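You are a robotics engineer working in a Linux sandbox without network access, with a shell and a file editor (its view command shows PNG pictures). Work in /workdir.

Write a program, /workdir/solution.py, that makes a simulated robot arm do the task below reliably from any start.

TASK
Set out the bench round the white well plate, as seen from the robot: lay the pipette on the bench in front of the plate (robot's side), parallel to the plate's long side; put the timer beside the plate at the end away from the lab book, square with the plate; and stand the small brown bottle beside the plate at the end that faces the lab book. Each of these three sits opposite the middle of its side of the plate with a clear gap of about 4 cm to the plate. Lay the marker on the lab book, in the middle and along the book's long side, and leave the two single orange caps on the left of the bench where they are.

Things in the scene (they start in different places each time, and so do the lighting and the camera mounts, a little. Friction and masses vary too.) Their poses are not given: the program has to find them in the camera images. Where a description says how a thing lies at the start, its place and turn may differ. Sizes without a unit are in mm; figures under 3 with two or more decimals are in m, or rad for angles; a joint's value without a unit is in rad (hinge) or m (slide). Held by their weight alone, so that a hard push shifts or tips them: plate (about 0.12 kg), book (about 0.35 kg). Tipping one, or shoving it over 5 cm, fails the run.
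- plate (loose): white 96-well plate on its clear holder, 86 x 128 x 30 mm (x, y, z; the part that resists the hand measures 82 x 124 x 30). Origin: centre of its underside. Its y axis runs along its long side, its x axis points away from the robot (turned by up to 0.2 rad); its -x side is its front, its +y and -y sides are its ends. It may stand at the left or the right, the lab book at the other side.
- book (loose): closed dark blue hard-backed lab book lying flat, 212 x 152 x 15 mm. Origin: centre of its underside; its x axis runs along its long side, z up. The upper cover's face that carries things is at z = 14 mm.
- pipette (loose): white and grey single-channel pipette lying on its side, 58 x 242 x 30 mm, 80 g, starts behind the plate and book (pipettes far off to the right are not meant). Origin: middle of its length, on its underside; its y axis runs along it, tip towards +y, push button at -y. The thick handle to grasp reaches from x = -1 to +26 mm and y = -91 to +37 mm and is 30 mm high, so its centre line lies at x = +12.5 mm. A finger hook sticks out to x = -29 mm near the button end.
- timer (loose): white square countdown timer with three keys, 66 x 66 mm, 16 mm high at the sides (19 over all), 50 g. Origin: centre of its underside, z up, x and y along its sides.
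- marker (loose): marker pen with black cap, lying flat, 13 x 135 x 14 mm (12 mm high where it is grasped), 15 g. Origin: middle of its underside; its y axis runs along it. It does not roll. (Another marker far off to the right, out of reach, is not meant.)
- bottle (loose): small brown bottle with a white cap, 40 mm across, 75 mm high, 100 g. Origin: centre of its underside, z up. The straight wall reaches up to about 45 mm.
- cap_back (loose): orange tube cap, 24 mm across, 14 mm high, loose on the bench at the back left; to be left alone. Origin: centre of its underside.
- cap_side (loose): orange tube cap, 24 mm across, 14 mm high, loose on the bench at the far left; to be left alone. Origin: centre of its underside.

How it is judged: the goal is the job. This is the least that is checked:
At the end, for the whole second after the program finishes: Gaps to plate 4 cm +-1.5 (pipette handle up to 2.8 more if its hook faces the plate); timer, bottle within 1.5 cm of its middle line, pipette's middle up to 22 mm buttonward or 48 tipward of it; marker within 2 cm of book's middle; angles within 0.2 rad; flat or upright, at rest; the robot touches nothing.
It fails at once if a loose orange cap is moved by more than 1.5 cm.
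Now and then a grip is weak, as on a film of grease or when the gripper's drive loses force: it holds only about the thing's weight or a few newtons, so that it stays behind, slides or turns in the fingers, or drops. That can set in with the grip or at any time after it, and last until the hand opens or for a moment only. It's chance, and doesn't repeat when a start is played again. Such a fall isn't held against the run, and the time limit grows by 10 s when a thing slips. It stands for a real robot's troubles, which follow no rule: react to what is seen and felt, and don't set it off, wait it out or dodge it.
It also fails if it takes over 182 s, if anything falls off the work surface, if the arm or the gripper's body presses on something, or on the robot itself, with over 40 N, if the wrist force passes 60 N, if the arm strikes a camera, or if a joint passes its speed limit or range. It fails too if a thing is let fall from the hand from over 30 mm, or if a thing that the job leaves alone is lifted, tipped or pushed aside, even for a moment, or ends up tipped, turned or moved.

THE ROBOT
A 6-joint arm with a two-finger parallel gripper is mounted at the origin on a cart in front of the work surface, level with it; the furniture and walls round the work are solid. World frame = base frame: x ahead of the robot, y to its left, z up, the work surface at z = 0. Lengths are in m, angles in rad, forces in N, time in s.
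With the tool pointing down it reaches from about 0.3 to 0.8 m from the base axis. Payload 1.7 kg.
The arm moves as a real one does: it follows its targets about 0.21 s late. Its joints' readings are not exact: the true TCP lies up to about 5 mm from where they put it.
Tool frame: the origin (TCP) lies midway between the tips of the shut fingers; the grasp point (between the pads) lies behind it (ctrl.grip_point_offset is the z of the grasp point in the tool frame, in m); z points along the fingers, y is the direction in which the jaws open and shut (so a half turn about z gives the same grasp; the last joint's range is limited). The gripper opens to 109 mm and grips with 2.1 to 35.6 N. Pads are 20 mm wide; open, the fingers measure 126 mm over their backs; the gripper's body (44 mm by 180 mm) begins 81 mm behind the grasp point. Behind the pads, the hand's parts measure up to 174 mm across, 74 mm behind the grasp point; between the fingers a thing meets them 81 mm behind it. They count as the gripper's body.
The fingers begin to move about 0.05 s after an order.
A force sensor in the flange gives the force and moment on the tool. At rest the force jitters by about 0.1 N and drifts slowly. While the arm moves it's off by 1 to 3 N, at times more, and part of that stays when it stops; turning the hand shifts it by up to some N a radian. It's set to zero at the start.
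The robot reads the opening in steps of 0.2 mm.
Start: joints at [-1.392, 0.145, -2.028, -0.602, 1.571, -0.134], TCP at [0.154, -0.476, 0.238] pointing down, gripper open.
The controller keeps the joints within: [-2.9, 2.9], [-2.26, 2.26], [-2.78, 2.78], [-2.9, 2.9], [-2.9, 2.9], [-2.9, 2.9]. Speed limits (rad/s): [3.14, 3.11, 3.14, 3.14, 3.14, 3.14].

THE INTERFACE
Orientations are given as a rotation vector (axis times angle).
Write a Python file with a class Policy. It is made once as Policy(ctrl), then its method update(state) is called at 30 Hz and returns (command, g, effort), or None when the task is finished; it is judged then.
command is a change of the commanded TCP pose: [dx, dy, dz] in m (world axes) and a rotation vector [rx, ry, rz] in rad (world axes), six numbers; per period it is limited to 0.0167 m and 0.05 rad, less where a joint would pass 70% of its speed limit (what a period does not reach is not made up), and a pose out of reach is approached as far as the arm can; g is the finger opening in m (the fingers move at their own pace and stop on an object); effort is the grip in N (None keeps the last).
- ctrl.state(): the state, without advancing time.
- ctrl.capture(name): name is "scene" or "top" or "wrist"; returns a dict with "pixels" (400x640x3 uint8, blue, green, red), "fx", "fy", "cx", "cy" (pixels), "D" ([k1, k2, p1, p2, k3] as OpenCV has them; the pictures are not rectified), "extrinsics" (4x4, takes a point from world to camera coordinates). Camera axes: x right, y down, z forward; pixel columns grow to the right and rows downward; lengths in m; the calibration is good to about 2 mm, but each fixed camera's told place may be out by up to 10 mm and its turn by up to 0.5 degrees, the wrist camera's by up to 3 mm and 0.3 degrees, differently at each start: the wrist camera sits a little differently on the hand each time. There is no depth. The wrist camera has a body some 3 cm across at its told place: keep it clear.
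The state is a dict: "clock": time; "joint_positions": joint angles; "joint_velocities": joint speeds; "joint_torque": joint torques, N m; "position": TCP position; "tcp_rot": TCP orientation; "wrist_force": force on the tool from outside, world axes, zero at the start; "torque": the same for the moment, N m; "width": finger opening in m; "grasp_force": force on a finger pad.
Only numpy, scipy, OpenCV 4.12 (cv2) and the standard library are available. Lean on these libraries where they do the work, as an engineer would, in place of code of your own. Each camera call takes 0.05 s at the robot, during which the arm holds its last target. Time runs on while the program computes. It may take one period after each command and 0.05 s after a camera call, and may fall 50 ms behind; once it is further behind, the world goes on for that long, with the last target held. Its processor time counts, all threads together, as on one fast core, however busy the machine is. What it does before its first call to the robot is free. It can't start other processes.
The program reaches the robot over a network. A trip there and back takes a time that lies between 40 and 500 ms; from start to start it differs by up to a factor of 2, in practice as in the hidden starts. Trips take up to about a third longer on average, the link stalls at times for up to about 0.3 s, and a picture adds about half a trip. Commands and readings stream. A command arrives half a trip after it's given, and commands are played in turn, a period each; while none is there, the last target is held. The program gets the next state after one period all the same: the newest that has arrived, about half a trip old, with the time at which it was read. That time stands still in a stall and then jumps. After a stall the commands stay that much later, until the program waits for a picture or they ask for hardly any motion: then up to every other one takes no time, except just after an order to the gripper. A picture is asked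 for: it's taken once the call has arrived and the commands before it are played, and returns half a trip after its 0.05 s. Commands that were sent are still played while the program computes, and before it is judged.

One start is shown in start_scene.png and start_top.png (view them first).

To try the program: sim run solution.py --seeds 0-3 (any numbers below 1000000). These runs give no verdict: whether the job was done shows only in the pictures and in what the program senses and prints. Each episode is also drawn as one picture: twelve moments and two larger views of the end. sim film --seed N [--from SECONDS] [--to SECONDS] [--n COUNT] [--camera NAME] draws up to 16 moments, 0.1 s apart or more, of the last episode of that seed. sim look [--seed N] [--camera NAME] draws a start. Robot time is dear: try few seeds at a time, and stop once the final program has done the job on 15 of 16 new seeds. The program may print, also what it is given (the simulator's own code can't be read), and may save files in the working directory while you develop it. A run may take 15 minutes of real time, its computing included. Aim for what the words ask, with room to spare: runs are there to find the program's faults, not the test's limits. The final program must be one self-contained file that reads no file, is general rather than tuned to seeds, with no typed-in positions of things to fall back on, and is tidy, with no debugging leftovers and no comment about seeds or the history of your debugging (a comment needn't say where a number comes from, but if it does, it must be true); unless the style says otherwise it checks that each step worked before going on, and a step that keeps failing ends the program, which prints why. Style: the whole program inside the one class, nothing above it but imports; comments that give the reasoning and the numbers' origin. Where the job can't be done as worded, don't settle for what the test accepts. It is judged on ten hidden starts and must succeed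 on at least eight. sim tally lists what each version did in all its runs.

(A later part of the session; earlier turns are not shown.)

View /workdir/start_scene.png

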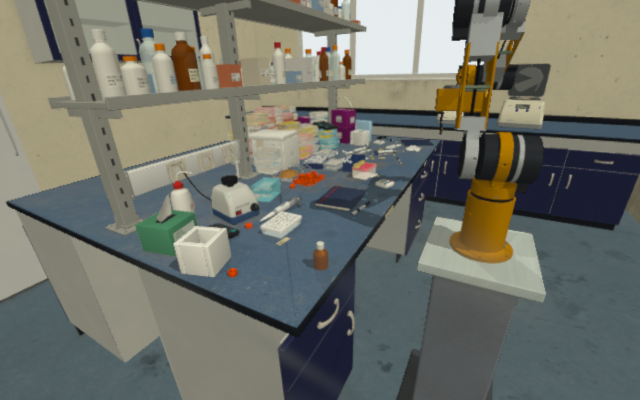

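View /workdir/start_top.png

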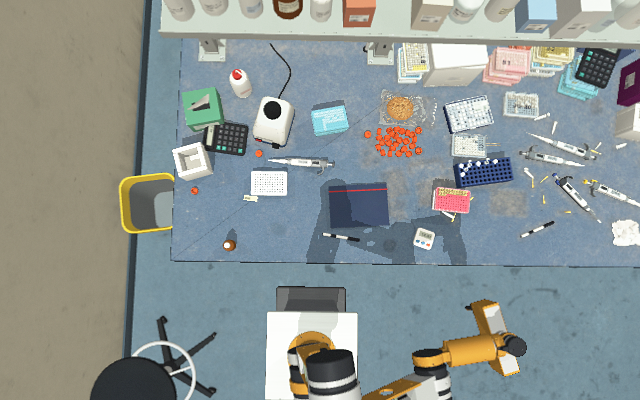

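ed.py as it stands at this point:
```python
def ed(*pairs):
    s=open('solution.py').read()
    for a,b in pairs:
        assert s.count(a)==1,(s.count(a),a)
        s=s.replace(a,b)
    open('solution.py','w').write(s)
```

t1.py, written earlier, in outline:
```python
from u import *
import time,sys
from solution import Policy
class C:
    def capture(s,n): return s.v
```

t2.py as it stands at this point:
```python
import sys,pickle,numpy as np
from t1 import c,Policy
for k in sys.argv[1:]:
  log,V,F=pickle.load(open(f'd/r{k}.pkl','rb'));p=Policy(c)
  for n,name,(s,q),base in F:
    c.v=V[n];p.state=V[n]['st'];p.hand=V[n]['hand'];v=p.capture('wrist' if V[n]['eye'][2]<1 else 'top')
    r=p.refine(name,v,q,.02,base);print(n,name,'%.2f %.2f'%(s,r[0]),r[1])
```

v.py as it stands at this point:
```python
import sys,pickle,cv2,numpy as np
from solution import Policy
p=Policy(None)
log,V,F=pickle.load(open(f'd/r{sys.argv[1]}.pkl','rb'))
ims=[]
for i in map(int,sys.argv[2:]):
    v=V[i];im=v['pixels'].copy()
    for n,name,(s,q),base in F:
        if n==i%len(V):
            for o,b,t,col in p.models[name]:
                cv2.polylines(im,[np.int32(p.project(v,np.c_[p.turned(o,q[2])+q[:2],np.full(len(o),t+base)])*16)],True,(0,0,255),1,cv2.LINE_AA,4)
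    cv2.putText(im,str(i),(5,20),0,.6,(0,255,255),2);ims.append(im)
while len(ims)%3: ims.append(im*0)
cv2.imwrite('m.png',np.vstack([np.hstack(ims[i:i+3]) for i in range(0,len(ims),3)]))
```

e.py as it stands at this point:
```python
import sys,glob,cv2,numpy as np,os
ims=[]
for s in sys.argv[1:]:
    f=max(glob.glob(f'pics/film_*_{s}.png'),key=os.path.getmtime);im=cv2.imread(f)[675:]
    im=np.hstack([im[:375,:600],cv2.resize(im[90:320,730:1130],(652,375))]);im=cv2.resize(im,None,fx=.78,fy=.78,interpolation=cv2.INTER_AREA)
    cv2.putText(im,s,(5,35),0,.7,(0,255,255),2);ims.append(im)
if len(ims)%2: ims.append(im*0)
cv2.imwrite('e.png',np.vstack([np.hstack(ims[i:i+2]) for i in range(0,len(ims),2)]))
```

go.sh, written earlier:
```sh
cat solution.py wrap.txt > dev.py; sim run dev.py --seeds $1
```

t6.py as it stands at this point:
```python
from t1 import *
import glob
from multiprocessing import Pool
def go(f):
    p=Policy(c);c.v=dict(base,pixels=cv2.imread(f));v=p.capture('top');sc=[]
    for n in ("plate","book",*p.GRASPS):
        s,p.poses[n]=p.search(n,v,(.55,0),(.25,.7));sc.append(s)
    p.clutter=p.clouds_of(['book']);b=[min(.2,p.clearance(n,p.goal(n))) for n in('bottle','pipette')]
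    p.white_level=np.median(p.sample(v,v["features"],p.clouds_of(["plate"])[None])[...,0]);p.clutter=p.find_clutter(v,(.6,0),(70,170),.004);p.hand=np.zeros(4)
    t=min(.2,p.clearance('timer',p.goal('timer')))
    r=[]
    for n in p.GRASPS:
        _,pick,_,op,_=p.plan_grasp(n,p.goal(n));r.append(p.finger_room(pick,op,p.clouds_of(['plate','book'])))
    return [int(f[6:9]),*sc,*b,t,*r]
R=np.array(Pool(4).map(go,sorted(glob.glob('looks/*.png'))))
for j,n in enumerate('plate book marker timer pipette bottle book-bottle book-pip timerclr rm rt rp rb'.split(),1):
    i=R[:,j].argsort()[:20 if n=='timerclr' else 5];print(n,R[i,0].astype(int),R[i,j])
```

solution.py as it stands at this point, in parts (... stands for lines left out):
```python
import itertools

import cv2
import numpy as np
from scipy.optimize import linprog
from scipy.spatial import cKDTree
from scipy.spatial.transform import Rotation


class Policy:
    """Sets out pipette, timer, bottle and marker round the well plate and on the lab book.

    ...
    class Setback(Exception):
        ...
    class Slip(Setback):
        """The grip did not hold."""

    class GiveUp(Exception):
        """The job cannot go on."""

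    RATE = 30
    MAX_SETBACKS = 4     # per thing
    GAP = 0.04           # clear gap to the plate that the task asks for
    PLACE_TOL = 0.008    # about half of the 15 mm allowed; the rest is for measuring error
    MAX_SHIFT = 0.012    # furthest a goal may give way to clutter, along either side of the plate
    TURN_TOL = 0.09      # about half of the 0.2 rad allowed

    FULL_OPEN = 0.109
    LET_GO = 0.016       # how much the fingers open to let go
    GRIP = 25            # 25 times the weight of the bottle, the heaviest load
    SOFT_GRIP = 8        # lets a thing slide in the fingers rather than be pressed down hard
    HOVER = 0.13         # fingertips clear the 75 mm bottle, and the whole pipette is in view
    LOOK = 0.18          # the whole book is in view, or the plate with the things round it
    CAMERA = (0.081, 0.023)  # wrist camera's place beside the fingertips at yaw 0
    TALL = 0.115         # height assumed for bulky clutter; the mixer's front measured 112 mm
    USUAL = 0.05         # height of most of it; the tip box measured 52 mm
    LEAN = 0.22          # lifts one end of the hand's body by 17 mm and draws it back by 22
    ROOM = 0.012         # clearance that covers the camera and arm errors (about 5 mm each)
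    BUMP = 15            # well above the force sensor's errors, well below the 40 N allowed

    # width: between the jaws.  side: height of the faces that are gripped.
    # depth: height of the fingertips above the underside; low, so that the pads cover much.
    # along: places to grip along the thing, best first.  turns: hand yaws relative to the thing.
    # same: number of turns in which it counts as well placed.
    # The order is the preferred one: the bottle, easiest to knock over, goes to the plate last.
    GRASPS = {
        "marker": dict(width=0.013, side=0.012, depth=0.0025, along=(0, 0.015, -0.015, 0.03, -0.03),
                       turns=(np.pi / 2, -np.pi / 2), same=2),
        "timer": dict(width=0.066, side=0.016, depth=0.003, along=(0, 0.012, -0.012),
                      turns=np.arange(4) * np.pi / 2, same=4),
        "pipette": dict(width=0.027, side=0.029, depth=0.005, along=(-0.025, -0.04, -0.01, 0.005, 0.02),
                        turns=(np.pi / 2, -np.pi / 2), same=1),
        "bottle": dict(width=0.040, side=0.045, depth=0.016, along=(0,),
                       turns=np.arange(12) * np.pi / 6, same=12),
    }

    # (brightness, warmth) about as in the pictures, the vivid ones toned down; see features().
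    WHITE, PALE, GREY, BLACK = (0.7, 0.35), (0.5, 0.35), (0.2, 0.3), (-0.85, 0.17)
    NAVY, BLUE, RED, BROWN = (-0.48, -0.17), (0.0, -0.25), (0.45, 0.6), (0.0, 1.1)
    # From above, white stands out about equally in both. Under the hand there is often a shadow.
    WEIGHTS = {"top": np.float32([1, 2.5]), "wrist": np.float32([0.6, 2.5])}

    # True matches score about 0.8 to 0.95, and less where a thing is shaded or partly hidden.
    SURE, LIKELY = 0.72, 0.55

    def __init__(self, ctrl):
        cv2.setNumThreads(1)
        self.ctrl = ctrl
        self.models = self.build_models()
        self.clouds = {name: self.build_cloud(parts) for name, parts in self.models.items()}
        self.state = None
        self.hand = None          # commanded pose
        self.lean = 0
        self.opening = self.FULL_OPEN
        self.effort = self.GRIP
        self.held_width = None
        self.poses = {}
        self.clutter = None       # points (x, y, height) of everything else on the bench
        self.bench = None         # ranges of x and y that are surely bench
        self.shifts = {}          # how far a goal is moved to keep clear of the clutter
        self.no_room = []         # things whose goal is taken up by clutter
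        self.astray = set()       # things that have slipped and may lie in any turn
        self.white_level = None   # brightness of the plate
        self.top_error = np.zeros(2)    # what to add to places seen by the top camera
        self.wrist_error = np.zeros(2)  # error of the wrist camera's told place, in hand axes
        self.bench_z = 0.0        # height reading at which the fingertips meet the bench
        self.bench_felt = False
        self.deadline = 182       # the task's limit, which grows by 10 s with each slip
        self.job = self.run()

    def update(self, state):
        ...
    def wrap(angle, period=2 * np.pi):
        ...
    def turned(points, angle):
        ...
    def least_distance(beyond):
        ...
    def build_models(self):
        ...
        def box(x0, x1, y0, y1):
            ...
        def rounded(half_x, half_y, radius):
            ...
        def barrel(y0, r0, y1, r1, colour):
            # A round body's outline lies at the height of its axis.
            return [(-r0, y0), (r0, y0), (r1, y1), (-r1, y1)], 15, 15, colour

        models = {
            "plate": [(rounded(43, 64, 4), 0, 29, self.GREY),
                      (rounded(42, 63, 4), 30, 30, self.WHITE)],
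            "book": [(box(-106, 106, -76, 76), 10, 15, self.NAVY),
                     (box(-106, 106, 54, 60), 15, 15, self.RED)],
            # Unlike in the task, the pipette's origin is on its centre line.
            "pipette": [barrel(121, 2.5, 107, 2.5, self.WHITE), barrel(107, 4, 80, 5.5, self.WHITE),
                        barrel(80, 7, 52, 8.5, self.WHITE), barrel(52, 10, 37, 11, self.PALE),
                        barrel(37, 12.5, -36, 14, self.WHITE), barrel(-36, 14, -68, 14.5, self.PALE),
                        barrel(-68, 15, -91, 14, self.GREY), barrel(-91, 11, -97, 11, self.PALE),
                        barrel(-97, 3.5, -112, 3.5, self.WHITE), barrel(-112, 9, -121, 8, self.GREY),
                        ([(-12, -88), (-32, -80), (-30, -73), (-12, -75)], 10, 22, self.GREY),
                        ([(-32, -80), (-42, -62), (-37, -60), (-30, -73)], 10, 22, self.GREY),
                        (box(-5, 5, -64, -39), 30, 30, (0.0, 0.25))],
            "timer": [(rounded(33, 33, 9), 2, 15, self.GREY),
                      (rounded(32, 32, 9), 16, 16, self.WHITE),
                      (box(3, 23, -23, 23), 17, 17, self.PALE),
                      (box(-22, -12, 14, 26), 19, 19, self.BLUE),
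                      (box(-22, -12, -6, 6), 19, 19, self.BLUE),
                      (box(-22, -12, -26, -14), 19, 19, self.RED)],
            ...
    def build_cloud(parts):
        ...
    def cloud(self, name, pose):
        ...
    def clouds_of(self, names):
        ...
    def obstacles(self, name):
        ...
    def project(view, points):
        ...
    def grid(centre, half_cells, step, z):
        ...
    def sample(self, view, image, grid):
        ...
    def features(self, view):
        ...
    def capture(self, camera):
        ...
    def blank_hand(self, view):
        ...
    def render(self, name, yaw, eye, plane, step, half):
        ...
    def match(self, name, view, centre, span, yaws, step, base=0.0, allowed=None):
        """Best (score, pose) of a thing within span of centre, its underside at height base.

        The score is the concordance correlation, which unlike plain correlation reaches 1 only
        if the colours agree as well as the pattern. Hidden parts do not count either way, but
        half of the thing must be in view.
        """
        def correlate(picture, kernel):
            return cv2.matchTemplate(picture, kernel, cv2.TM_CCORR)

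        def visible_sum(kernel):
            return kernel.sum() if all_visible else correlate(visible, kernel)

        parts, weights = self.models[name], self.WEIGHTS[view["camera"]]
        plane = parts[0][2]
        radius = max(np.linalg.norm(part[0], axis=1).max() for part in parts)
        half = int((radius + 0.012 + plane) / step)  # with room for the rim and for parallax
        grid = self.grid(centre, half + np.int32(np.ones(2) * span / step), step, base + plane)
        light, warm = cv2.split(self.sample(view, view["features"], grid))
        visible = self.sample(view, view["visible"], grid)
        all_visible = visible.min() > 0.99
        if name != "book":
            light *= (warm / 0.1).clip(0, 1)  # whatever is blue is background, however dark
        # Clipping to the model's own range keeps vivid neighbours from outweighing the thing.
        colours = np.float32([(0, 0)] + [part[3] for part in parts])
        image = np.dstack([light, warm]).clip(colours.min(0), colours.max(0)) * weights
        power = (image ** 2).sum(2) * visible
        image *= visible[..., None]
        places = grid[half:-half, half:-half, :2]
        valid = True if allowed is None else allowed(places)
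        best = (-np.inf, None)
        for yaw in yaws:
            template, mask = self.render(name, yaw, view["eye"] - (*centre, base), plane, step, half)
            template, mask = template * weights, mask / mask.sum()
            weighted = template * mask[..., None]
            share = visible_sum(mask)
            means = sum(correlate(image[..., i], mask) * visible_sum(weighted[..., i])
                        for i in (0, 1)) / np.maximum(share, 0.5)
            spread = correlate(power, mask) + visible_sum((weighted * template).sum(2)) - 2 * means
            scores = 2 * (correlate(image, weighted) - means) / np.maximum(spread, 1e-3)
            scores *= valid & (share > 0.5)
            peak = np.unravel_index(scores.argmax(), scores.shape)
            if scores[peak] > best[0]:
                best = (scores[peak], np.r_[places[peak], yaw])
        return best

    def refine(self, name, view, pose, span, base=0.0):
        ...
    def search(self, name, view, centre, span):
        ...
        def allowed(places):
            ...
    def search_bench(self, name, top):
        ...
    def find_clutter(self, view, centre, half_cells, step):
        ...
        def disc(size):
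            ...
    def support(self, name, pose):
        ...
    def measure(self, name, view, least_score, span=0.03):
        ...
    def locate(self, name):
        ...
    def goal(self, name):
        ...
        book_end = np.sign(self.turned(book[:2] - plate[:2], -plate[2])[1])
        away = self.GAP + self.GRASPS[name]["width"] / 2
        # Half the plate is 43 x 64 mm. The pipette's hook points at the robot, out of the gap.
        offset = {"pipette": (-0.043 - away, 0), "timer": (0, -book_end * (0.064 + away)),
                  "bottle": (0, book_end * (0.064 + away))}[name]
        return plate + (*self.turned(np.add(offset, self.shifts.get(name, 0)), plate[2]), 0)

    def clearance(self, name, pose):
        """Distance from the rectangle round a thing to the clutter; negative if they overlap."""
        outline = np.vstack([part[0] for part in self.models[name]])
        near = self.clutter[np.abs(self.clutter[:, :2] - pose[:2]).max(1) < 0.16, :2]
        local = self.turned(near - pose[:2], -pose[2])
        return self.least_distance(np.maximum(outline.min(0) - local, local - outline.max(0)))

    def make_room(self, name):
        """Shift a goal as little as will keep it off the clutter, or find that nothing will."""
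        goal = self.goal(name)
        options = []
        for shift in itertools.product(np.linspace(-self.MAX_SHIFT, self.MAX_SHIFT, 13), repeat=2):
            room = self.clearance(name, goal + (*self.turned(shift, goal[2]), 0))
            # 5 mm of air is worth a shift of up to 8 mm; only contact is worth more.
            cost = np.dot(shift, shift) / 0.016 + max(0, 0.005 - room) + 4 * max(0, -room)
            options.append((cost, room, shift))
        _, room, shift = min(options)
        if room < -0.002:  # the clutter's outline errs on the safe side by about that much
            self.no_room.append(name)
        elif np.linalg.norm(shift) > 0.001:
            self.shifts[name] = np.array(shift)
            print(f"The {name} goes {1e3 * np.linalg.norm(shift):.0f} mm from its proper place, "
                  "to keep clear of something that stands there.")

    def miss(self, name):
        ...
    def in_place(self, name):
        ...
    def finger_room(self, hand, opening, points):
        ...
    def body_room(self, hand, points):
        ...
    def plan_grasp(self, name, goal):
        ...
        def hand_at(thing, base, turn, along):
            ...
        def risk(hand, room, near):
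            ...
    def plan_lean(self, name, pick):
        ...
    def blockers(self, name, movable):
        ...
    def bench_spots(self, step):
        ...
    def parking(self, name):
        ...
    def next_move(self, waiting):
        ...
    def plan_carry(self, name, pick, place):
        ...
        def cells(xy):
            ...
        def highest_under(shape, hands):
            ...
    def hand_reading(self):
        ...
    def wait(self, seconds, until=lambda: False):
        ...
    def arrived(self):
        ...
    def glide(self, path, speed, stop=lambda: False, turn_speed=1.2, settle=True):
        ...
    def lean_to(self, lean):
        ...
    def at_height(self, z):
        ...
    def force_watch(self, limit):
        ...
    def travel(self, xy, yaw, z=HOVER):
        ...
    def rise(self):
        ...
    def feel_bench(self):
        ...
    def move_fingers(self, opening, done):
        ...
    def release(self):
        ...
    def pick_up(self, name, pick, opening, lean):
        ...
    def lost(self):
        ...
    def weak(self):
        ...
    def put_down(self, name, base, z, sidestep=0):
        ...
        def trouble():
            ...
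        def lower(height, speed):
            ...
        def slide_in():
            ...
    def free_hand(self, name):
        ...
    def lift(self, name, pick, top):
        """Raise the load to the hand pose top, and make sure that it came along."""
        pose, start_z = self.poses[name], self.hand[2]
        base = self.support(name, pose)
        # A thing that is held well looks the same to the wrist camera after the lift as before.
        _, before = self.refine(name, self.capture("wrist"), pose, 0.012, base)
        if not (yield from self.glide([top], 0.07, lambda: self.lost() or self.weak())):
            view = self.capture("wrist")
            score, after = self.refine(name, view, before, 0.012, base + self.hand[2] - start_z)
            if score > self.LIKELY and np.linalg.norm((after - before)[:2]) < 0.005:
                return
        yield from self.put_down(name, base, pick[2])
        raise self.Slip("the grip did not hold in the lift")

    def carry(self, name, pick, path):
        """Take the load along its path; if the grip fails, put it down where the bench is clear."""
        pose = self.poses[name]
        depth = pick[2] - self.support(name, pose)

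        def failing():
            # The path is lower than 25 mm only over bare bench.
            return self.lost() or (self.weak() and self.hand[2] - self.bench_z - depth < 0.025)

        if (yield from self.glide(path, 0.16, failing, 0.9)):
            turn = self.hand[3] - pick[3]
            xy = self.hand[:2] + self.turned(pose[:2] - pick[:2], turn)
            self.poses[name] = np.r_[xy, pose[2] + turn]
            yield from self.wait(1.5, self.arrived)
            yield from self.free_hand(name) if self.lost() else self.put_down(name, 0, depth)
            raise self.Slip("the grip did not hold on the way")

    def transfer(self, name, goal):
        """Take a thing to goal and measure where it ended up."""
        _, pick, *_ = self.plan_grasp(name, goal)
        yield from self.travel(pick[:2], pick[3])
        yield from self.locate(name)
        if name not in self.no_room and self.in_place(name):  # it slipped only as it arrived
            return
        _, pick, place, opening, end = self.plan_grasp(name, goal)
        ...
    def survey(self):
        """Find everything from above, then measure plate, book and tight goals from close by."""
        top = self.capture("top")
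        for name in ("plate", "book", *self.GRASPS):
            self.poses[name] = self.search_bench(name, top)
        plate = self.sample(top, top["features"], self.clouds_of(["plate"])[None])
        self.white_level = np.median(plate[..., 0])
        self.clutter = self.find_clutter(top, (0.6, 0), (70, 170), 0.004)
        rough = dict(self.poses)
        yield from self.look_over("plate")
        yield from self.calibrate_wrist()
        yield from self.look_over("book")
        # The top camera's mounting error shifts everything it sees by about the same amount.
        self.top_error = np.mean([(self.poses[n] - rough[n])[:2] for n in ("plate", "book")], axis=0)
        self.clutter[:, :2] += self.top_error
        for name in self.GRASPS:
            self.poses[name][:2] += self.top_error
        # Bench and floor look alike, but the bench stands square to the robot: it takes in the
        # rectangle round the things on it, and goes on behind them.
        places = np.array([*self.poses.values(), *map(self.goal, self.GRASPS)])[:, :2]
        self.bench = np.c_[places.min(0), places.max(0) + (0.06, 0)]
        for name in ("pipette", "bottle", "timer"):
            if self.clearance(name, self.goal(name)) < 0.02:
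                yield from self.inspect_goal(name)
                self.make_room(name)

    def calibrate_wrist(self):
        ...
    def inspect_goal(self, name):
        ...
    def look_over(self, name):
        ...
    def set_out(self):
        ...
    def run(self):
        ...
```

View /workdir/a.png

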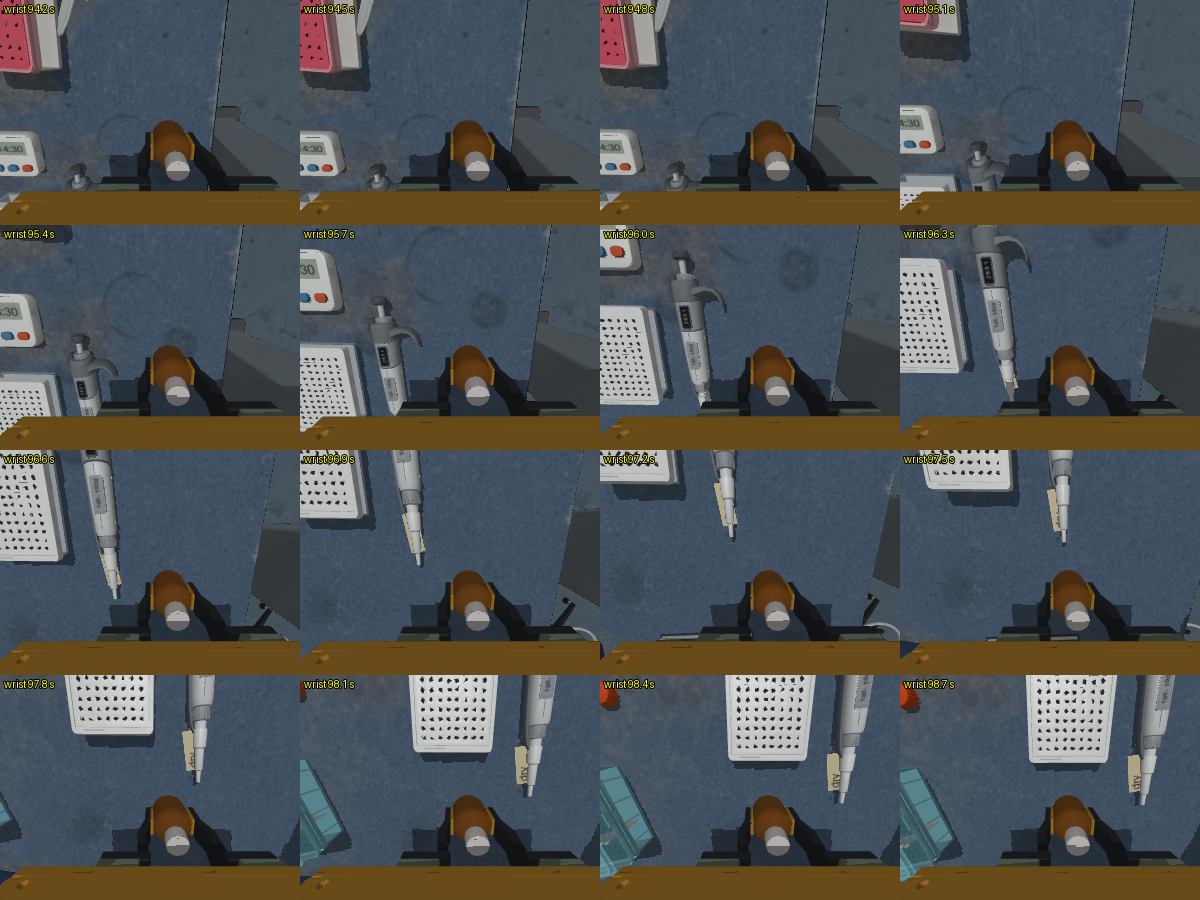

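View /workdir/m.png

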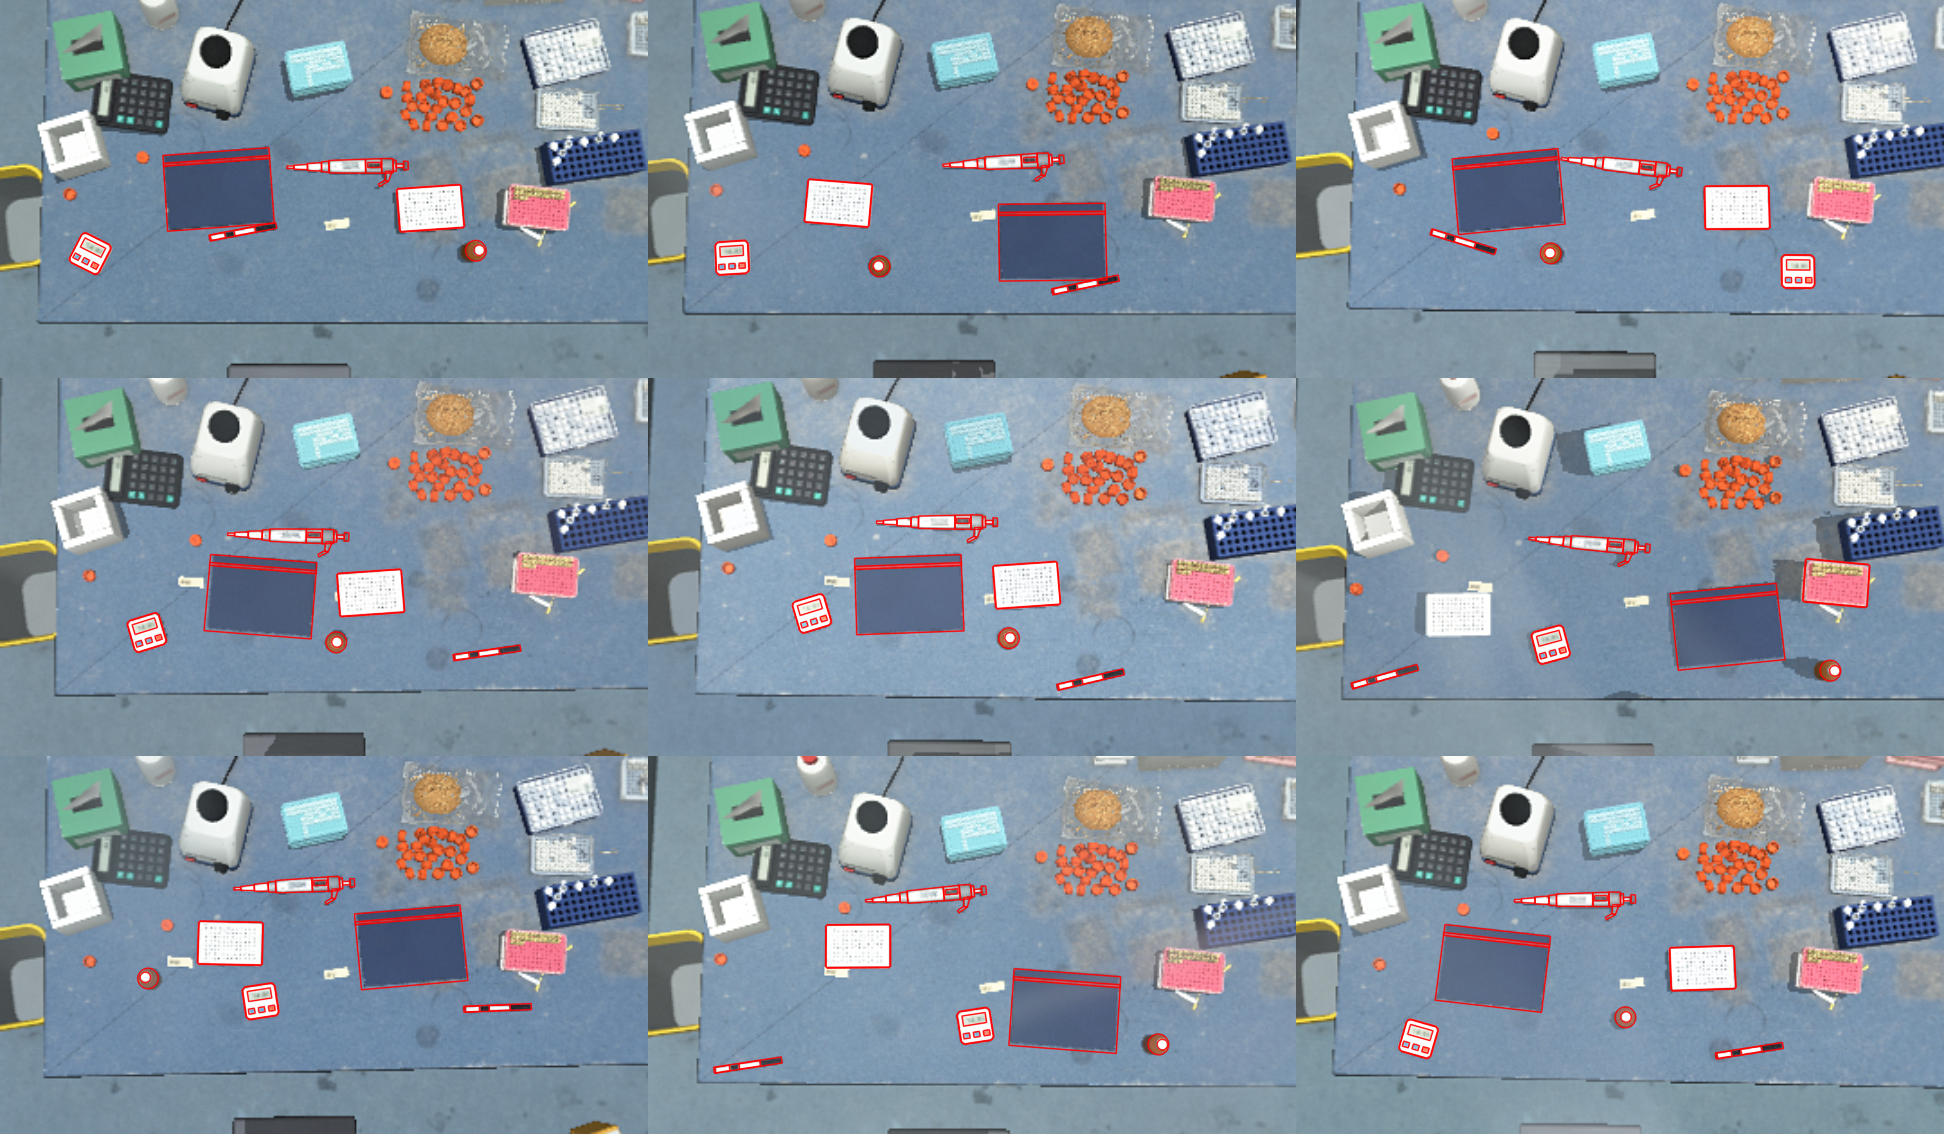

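```bash
cd /workdir; python3 - <<'E'
from ed import ed
s=open('solution.py').read()
def between(a,b): return s[s.index(a):s.index(b)]
ed(
(between("        # Clipping to the model's own","        power = (image"),'''        colours = np.float32([(0, 0)] + [part[3] for part in parts])
        image = np.dstack([light, warm])
        if colours[:, 1].max() < 0.4:  # to a colourless thing, so is whatever is pink or orange
            image *= ((0.65 - warm[..., None]) / 0.15).clip(0, 1)
        # Clipping to the model's own range keeps vivid neighbours from outweighing the thing.
        image = image.clip(colours.min(0), colours.max(0)) * weights
'''),
(between("    def clearance","            # 5 mm of air"),'''    def fixtures_near(self, name):
        """Points of the clutter and the book within 25 mm of a thing's goal."""
        points = np.vstack([self.clutter, self.clouds_of(["book"])])[:, :2]
        spot = cKDTree(self.cloud(name, self.goal(name))[:, :2])
        return points[np.isfinite(spot.query(points, distance_upper_bound=0.025)[0])]

    def clearance(self, name, pose, points):
        """Distance from a thing's outline to the nearest point; negative if one lies inside."""
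        local = self.turned(points - pose[:2], -pose[2])
        return min((local @ sides[:, :2].T + sides[:, 2]).max(1).min(initial=np.inf)
                   for sides in self.sides[name])

    def make_room(self, name):
        """Shift a goal as little as will keep it off its neighbours, or find that nothing will."""
        goal, points = self.goal(name), self.fixtures_near(name)
        options = []
        for shift in itertools.product(np.linspace(-self.MAX_SHIFT, self.MAX_SHIFT, 13), repeat=2):
            room = self.clearance(name, goal + (*self.turned(shift, goal[2]), 0), points)
'''),
('''        self.state = None
''','''        self.sides = {name: [ConvexHull(part[0]).equations for part in parts]
                      for name, parts in self.models.items()}
        self.state = None
'''),
('import cKDTree','import ConvexHull, cKDTree'),
('if self.clearance(name, self.goal(name)) < 0.02:','if len(self.fixtures_near(name)):'),
('''depth=0.0025, along=(0, 0.015, -0.015, 0.03, -0.03),
                       turns''','''depth=0.0025,
                       along=(0, 0.015, -0.015, 0.03, -0.03, -0.045, -0.058),
                       turns'''),
(', 0.005, 0.02),',', 0.005),'),
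)
w=open('wrap.txt').read()
w=w.replace("s.clearance(n,s.goal(n))","s.clearance(n,s.goal(n),s.fixtures_near(n))");open('wrap.txt','w').write(w)
E
cat > t7.py <<'E'
from t1 import *
import glob
from multiprocessing import Pool
def go(f):
    p=Policy(c);c.v=dict(base,pixels=cv2.imread(f));v=p.capture('top');sc=[];m=[]
    for n in ("plate","book",*p.GRASPS):
        s,p.poses[n]=p.search(n,v,(.55,0),(.25,.7));sc.append(s)
        w=dict(v,features=v['features'].copy());cl=p.clouds_of([n]);h=cv2.convexHull(np.int32(p.project(v,np.r_[cl,cl*(1,1,0)])))
        cv2.fillConvexPoly(w['features'],h,(0,0));cv2.polylines(w['features'],[h],True,(0,0),4)
        m.append(s-p.search(n,w,(.55,0),(.25,.7))[0])
    return [int(f[6:9]),*sc,*m]
R=np.array(Pool(4).map(go,sorted(glob.glob('looks/*.png'))))
for j,n in enumerate('plate book marker timer pipette bottle'.split()*2,1):
    i=R[:,j].argsort()[:6];print(n,R[i,0].astype(int),R[i,j])
E
python3 t7.py; python3 t2.py 3232 1753 4081 7226 | awk '$4<$3-0.02 || $4<0.72' | grep -v fallen
```

```text
plate [226 177 169 135 116 190] [0.707 0.774 0.792 0.795 0.807 0.807]
book [173 190 151 222 220 138] [0.715 0.756 0.756 0.766 0.778 0.796]
marker [140 239 226 197 125 122] [0.739 0.786 0.803 0.806 0.814 0.818]
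timer [206 141 151 156 164 239] [0.803 0.803 0.841 0.852 0.876 0.879]
pipette [177 184 219 174 245 224] [0.742 0.762 0.762 0.766 0.782 0.787]
bottle [191 190 138 197 125 171] [0.616 0.71  0.741 0.764 0.764 0.786]
plate [226 205 184 234 177 151] [0.113 0.174 0.18  0.194 0.22  0.228]
book [173 190 151 222 106 234] [0.543 0.56  0.57  0.571 0.596 0.599]
marker [140 239 116 130 151 125] [0.313 0.401 0.405 0.42  0.429 0.431]
timer [141 206 156 151 215 177] [0.376 0.383 0.406 0.435 0.464 0.465]
pipette [148 184 138 174 177 209] [0.284 0.296 0.309 0.31  0.318 0.326]
bottle [191 190 138 125 197 185] [0.218 0.321 0.358 0.359 0.366 0.378]
12 marker 0.88 0.85 [ 0.373 -0.459  0.06 ]
25 timer 0.67 0.67 [ 0.633 -0.433  0.062]
25 timer 0.67 0.67 [ 0.633 -0.433  0.07 ]
26 timer 0.62 0.62 [ 0.634 -0.431  0.07 ]
27 timer 0.67 0.67 [ 0.633 -0.433  0.07 ]
27 timer 0.67 0.67 [ 0.633 -0.433  0.07 ]
14 pipette 0.59 0.61 [ 0.702  0.062 -0.104]
```

```bash
cd /workdir; python3 - <<'E'
from ed import ed
ed(('(box(-22, -12, -26, -14), 19, 19, self.RED)],','(box(-22, -12, -26, -14), 19, 19, (0, 0))],  # orange, which match() blanks'),('(0.0, 1.1)','(0.1, 0.9)'))
E
python3 t7.py | grep -E 'timer|bottle'; python3 t2.py 3232 1753 4081 7226 0503| grep -E 'timer|bottle' | awk '{print $2,$3,$4,$5}' | grep -v fallen | sort -k3 -n | head -8; grep -B3 -A3 'v14' d/r4081.txt; python3 v.py 4081 13 14 15; sh go.sh 172,177,185; python3 e.py 172 177 185
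```

View /workdir/m.png

View /workdir/e.png

```text
timer [206 151 141 177 239 226] [0.789 0.83  0.846 0.871 0.871 0.872]
bottle [191 190 125 138 197 185] [0.729 0.813 0.825 0.827 0.832 0.84 ]
timer [206 151 239 141 156 184] [0.38  0.404 0.433 0.433 0.443 0.455]
bottle [191 190 125 185 138 121] [0.31  0.405 0.41  0.415 0.419 0.421]
timer 0.67 0.64 [
timer 0.67 0.64 [
timer 0.67 0.64 [
timer 0.67 0.64 [
timer 0.62 0.65 [
timer 0.79 0.77 [
timer 0.81 0.79 [
timer 0.77 0.83 [
53.5   fit pipette v13 0.85 [ 0.645 -0.064  0.146] d [-0.001  0.003 -0.012] base 0.000
53.5   plan room 0.017 [ 0.642 -0.044  0.005 -1.424] [ 0.461 -0.261  0.005 -1.459] 0.055 z [0.042 0.057 0.057 0.057 0.057 0.057 0.057] 0.22s
57.5   held 0.0269
57.5   fit pipette v14 0.84 [ 0.644 -0.065  0.158] d [-0.001 -0.001  0.012] base 0.000
59.0   fit pipette v15 0.84 [ 0.645 -0.065  0.146] d [ 0.001  0.    -0.012] base 0.037
69.0   fit pipette v16 0.82 [ 0.462 -0.28   0.124] d [-0.001  0.001  0.012] base 0.000
69.0   miss [0.001 0.012]
seed 172: ran (95.47 s, 4.96 s of it while the program computed)
  peaks (forces smoothed over 0.04 s; joint_speed as a share of its limit): {'wrist_N': 14.62, 'joint_speed': 0.46}
  printed:
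    log 5928
    wrist [-0.5  1.5]
    bench 0.2
    Done; off by marker 0 mm 0.00 rad, timer 4 mm 0.01 rad, pipette 1 mm 0.00 rad, bottle 1 mm 0.00 rad
    gap/side timer 40/-4 bottle 40/1 pipette 39/-1 caps moved [0.1]
seed 177: ran (99.92 s, 4.73 s of it while the program computed)
  peaks (forces smoothed over 0.04 s; joint_speed as a share of its limit): {'wrist_N': 13.12, 'joint_speed': 0.54}
  printed:
    log 6672
    wrist [-0.5 -0.5]
    bench 0.2
    Done; off by marker 1 mm 0.01 rad, timer 3 mm 0.00 rad, pipette 1 mm 0.00 rad, bottle 1 mm 0.00 rad
    gap/side timer 39/-3 bottle 41/1 pipette 39/-1 caps moved [0.7, 0.0]
seed 185: ran (98.19 s, 5.24 s of it while the program computed)
  peaks (forces smoothed over 0.04 s; joint_speed as a share of its limit): {'wrist_N': 14.69, 'joint_speed': 0.42}
  printed:
    log 1874
    wrist [1.5 1.5]
    pipette clearance 18.7 -> 18.7 {}
    The bottle goes 8 mm from its proper place, to keep clear of something that stands there.
    bottle clearance -4.8 -> 3.2 {'bottle': array([ 0.   , -0.008])}
    bench 0.5
    Done; off by marker 1 mm 0.00 rad, timer 4 mm 0.01 rad, pipette 1 mm 0.01 rad, bottle 1 mm 0.00 rad
    gap/side timer 36/2 bottle 33/-1 pipette 39/0 caps moved []
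seed 172 drawn, picture: /workdir/pics/film_39_172.png
seed 177 drawn, picture: /workdir/pics/film_39_177.png
seed 185 drawn, picture: /workdir/pics/film_39_185.png
3 run
```

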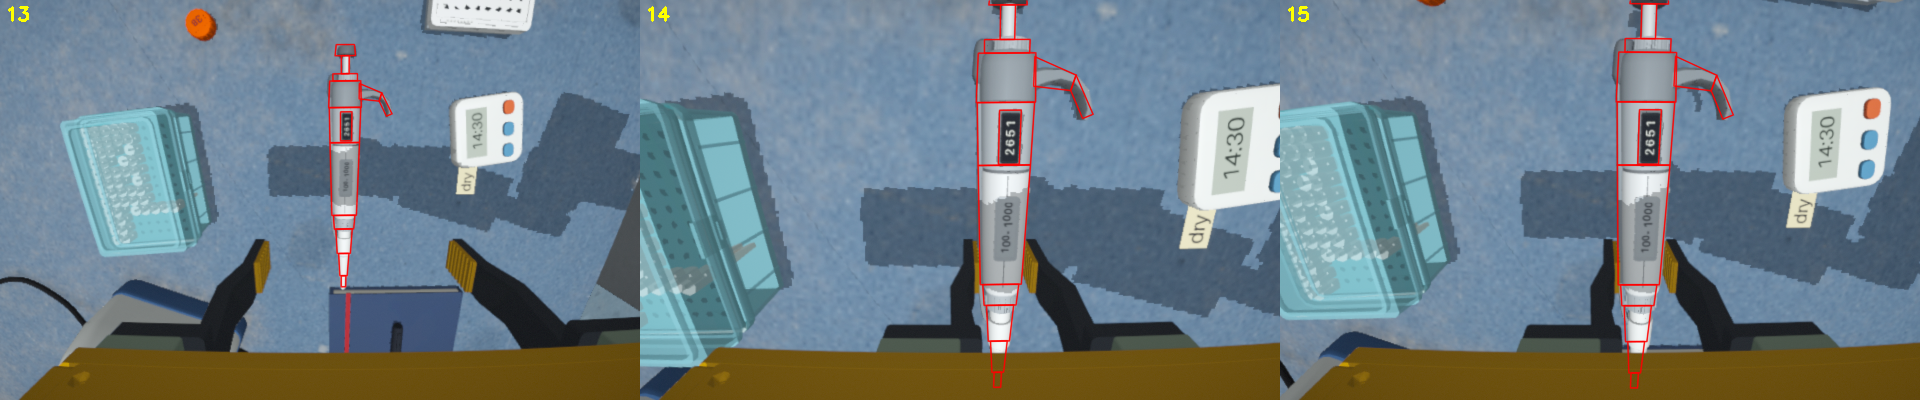

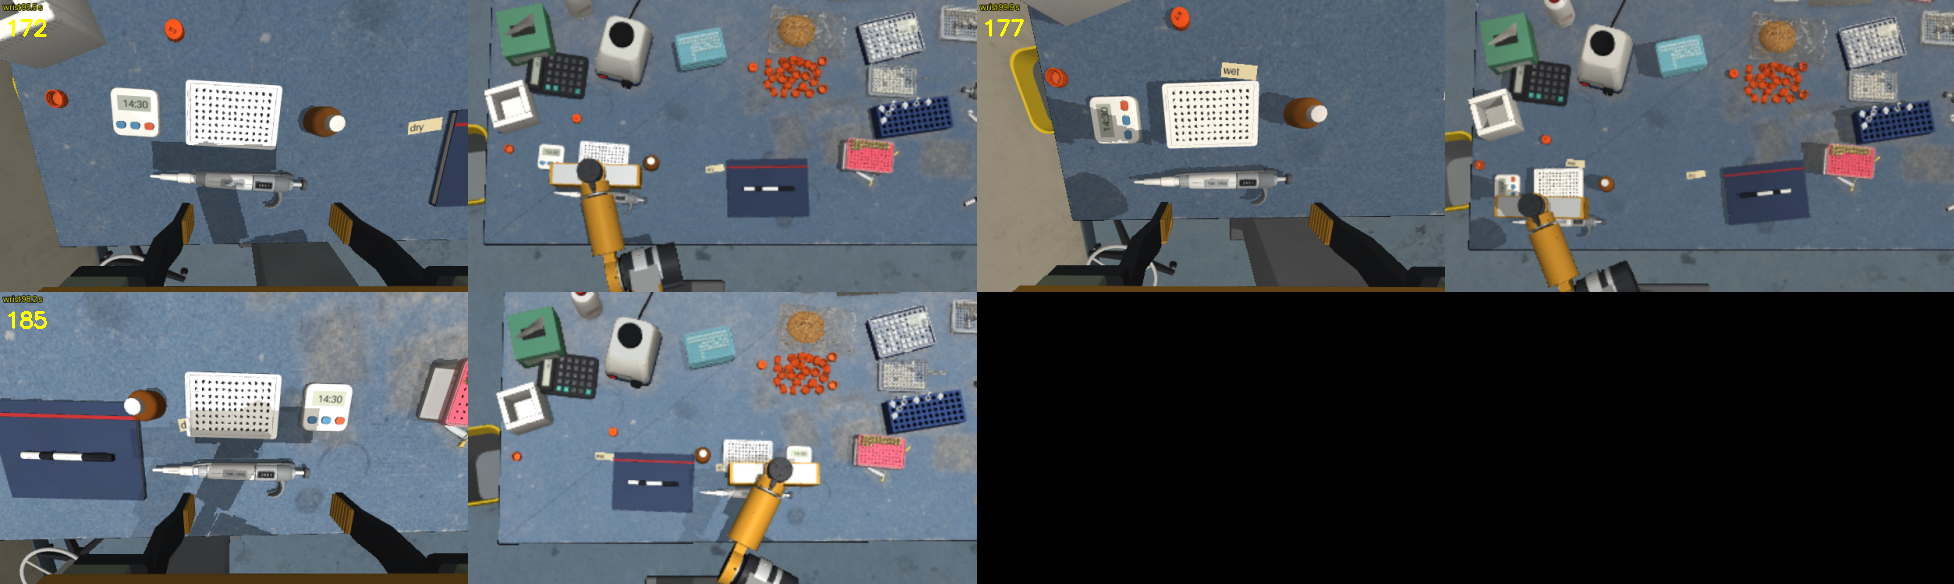

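```bash
cd /workdir; grep -E 'v1[34] ' d/r7226.txt; python3 - <<'E'
from ed import ed
s=open('solution.py').read()
def between(a,b): return s[s.index(a):s.index(b)]
ed((between("        pose, start_z = self.poses[name]","        yield from self.put_down(name, base, pick[2])"),'''        def failing():
            return self.lost() or self.weak()

        pose = self.poses[name]
        base = self.support(name, pose)
        # A thing that is held well looks the same to the wrist camera after a lift as before. The
        # first 22 mm show that, and hardly change the background.
        _, before = self.refine(name, self.capture("wrist"), pose, 0.012, base)
        trial = min(0.022, top[2] - self.hand[2])
        if not (yield from self.glide([self.at_height(self.hand[2] + trial)], 0.07, failing)):
            score, after = self.refine(name, self.capture("wrist"), before, 0.012, base + trial)
            steady = score > self.LIKELY and np.linalg.norm((after - before)[:2]) < 0.005
            if steady and not (yield from self.glide([top], 0.1, failing)):
                return
'''),('0.72, 0.55','0.72, 0.5'))
E
sim run solution.py --seeds 2000-2007 | grep -v drawn; python3 e.py $(seq 2000 2007)
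```

View /workdir/e.png

```text
54.5   fit pipette v13 0.78 [ 0.7    0.041 -0.08 ] d [0.001 0.005 0.012] base 0.000
57.5   fit pipette v14 0.59 [ 0.7    0.044 -0.08 ] d [0.    0.003 0.   ] base 0.137
seed 2000: ran (116.76 s, 5.59 s of it while the program computed)
  peaks (forces smoothed over 0.04 s; joint_speed as a share of its limit): {'wrist_N': 17.25, 'joint_speed': 0.48}
  printed:
    87 s, bottle: the grip did not hold in the lift
    Done; off by marker 1 mm 0.00 rad, timer 4 mm 0.01 rad, pipette 1 mm 0.01 rad, bottle 0 mm 0.00 rad
seed 2001: ran (106.34 s, 5.03 s of it while the program computed)
  peaks (forces smoothed over 0.04 s; joint_speed as a share of its limit): {'wrist_N': 16.15, 'joint_speed': 0.51}
  printed:
    Done; off by marker 0 mm 0.01 rad, timer 1 mm 0.00 rad, pipette 3 mm 0.00 rad, bottle 2 mm 0.00 rad
seed 2002: ran (105.62 s, 4.92 s of it while the program computed)
  peaks (forces smoothed over 0.04 s; joint_speed as a share of its limit): {'wrist_N': 12.92, 'joint_speed': 0.37}
  printed:
    The timer goes 12 mm from its proper place, to keep clear of something that stands there.
    Done; off by marker 0 mm 0.00 rad, timer 1 mm 0.01 rad, pipette 1 mm 0.00 rad, bottle 1 mm 0.00 rad
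seed 2003: ran (93.2 s, 5.19 s of it while the program computed)
  peaks (forces smoothed over 0.04 s; joint_speed as a share of its limit): {'wrist_N': 14.17, 'joint_speed': 0.58}
  printed:
    Done; off by marker 1 mm 0.01 rad, timer 3 mm 0.01 rad, pipette 1 mm 0.00 rad, bottle 1 mm 0.00 rad
seed 2004: ran (103.24 s, 4.66 s of it while the program computed)
  peaks (forces smoothed over 0.04 s; joint_speed as a share of its limit): {'wrist_N': 11.98, 'joint_speed': 0.37}
  printed:
    Done; off by marker 0 mm 0.00 rad, timer 2 mm 0.00 rad, pipette 1 mm 0.01 rad, bottle 2 mm 0.00 rad
seed 2005: ran (67.6 s, 3.44 s of it while the program computed)
  peaks (forces smoothed over 0.04 s; joint_speed as a share of its limit): {'wrist_N': 10.81, 'joint_speed': 0.39}
  printed:
    28 s, marker: the grip did not hold in the lift
    40 s, marker: the grip did not hold in the lift
    52 s, marker: the grip did not hold in the lift
    64 s, marker: the grip did not hold in the lift
    Stopped: moving the marker keeps failing
seed 2006: ran (113.66 s, 4.83 s of it while the program computed)
  peaks (forces smoothed over 0.04 s; joint_speed as a share of its limit): {'wrist_N': 19.04, 'joint_speed': 0.44}
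  printed:
    The timer goes 12 mm from its proper place, to keep clear of something that stands there.
    Done; off by marker 0 mm 0.00 rad, timer 1 mm 0.01 rad, pipette 1 mm 0.00 rad, bottle 2 mm 0.00 rad
seed 2007: ran (91.83 s, 4.84 s of it while the program computed)
  peaks (forces smoothed over 0.04 s; joint_speed as a share of its limit): {'wrist_N': 13.93, 'joint_speed': 0.37}
  printed:
    Done; off by marker 0 mm 0.00 rad, timer 3 mm 0.01 rad, pipette 1 mm 0.01 rad, bottle 0 mm 0.00 rad
8 run
```

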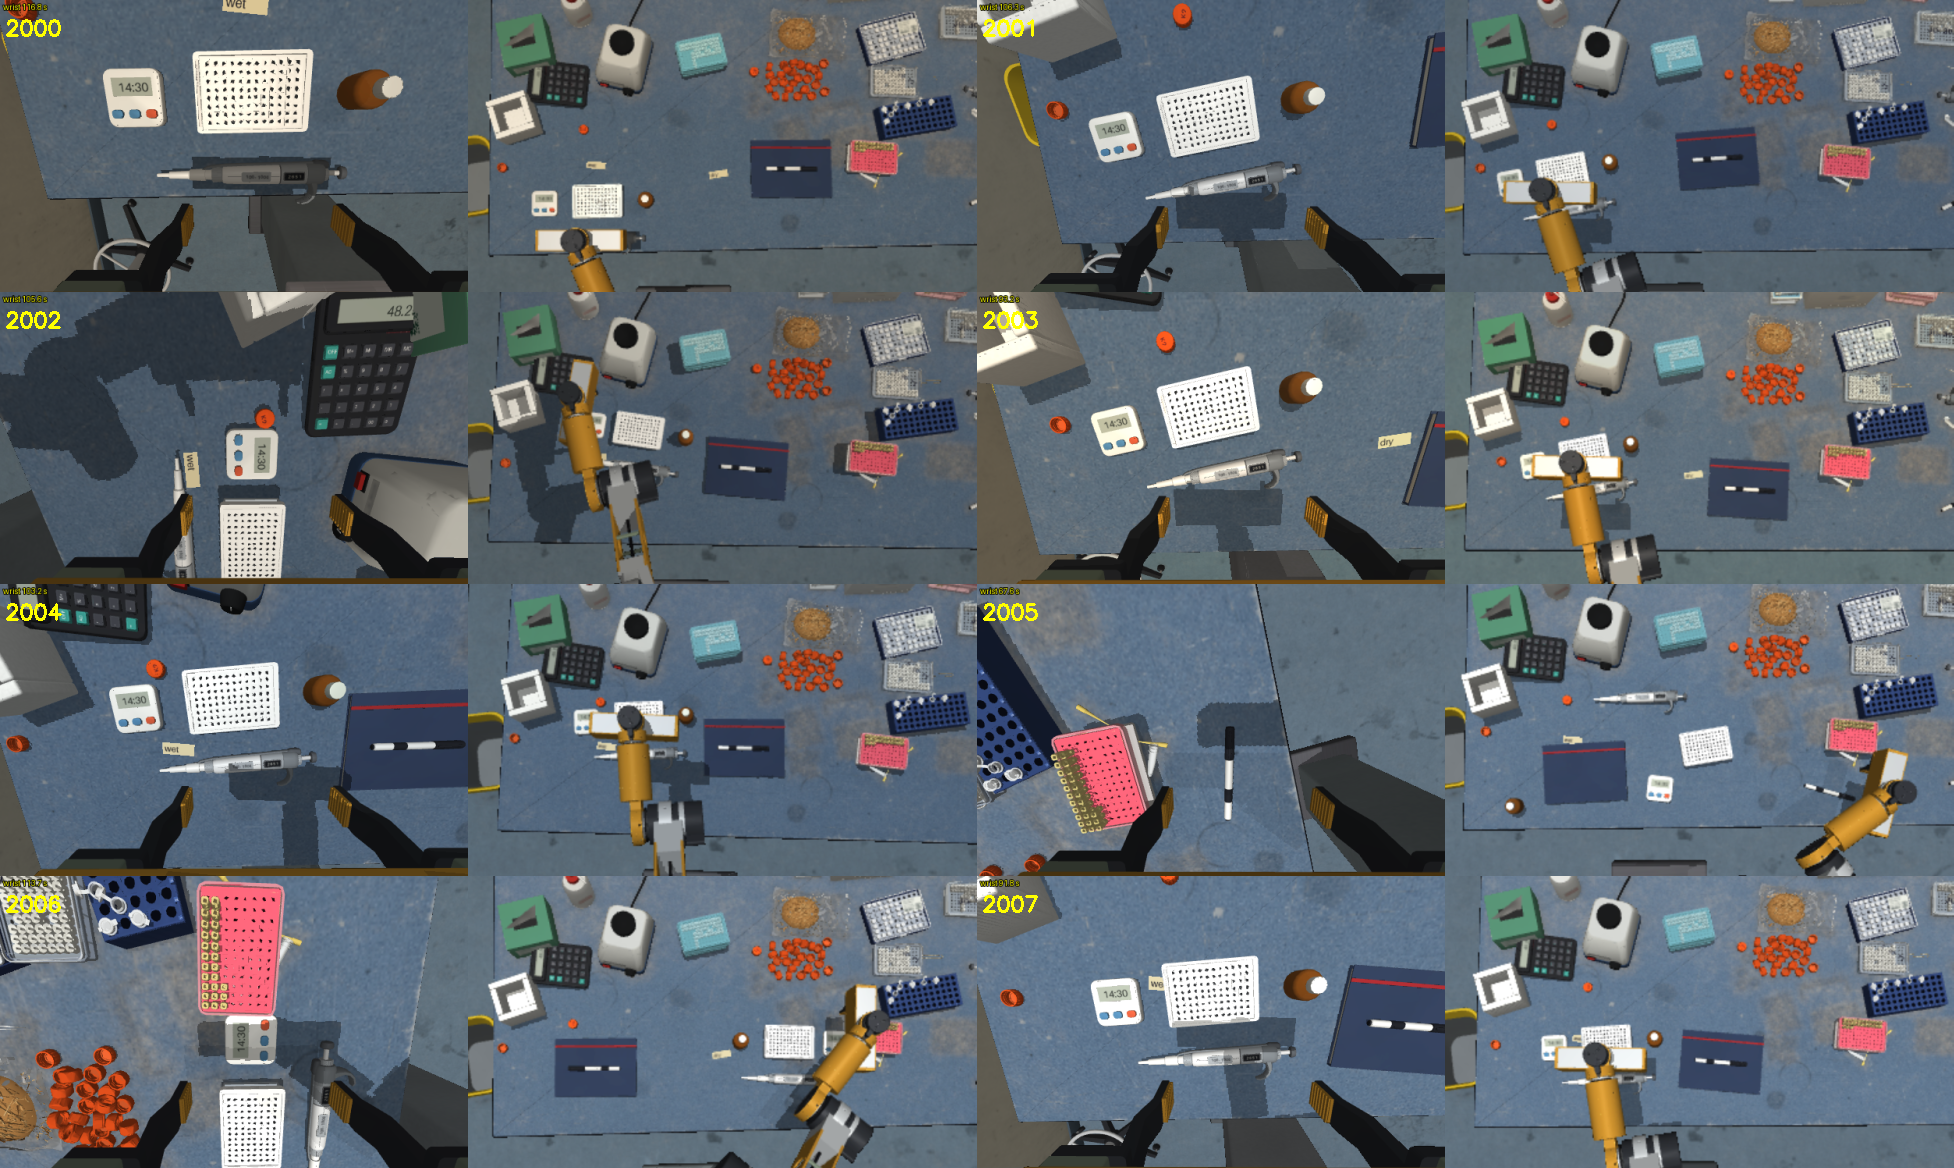

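```bash
cd /workdir; cat solution.py wrap.txt | sed 's/MAX_SETBACKS = 4/MAX_SETBACKS = 1/' > dev.py; sim run dev.py --seeds 2005; f=$(ls -t d/r*.txt | head -1); tail -6 $f; k=${f:3:4}; python3 v.py $k -3 -2 -1
cat > t8.py <<'E'
from t1 import *
import glob
from multiprocessing import Pool
ref=L(7423)['top'];S=cv2.SIFT_create();m=np.zeros((400,640),'u1');m[60:260,170:]=1;k0,d0=S.detectAndCompute(ref['pixels'],m)
def go(f):
    im=cv2.imread(f);k,d=S.detectAndCompute(im,m);M=[a for a,b in cv2.BFMatcher().knnMatch(d,d0,2) if a.distance<.7*b.distance]
    H,_=cv2.findHomography(np.float32([k[a.queryIdx].pt for a in M]),np.float32([k0[a.trainIdx].pt for a in M]),cv2.RANSAC,1.5)
    p=Policy(c);c.v=dict(ref,pixels=cv2.warpPerspective(im,H,(640,400)));v=p.capture('top');p.poses['book']=np.zeros(3)
    p.poses['plate']=p.search_bench('plate',v);return p.goal('pipette')[0]-.003
print(np.sort([go(f) for f in glob.glob('looks/*.png')])[:15])
E
python3 t8.py
```

View /workdir/m.png

```text
seed 2005: ran (32.06 s, 2.81 s of it while the program computed)
  peaks (forces smoothed over 0.04 s; joint_speed as a share of its limit): {'wrist_N': 11.59, 'joint_speed': 0.39}
  printed:
    log 1680
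    wrist [ 1. -1.]
    bench 0.1
    29 s, marker: the grip did not hold in the lift
    Stopped: moving the marker keeps failing
    gap/side timer 38/-86 bottle 420/-63 pipette -210/142 caps moved [0.1, 0.0]
seed 2005 drawn, picture: /workdir/pics/film_48_2005.png
1 run
12.7   fit marker v4 0.88 [ 0.412 -0.428 -0.256] d [0.004 0.001 0.024] base 0.000
12.7   plan room 0.037 [ 0.404 -0.457  0.003 -1.826] [ 0.462  0.169  0.017 -1.506] 0.041 z [0.06  0.06  0.043 0.043 0.043 0.043 0.039] 0.14s
20.8   bench 0.0001
21.9   held 0.0116
21.9   fit marker v5 -0.00 [ 0.394 -0.446 -0.442] d [-0.018 -0.018 -0.186] base 0.000
23.1   fit marker v6 0.26 [ 0.405 -0.456 -0.268] d [ 0.011 -0.01   0.174] base 0.022
[0.338 0.351 0.355 0.36  0.361 0.365 0.366 0.375 0.378 0.379 0.382 0.382 0.383 0.383 0.384]
```

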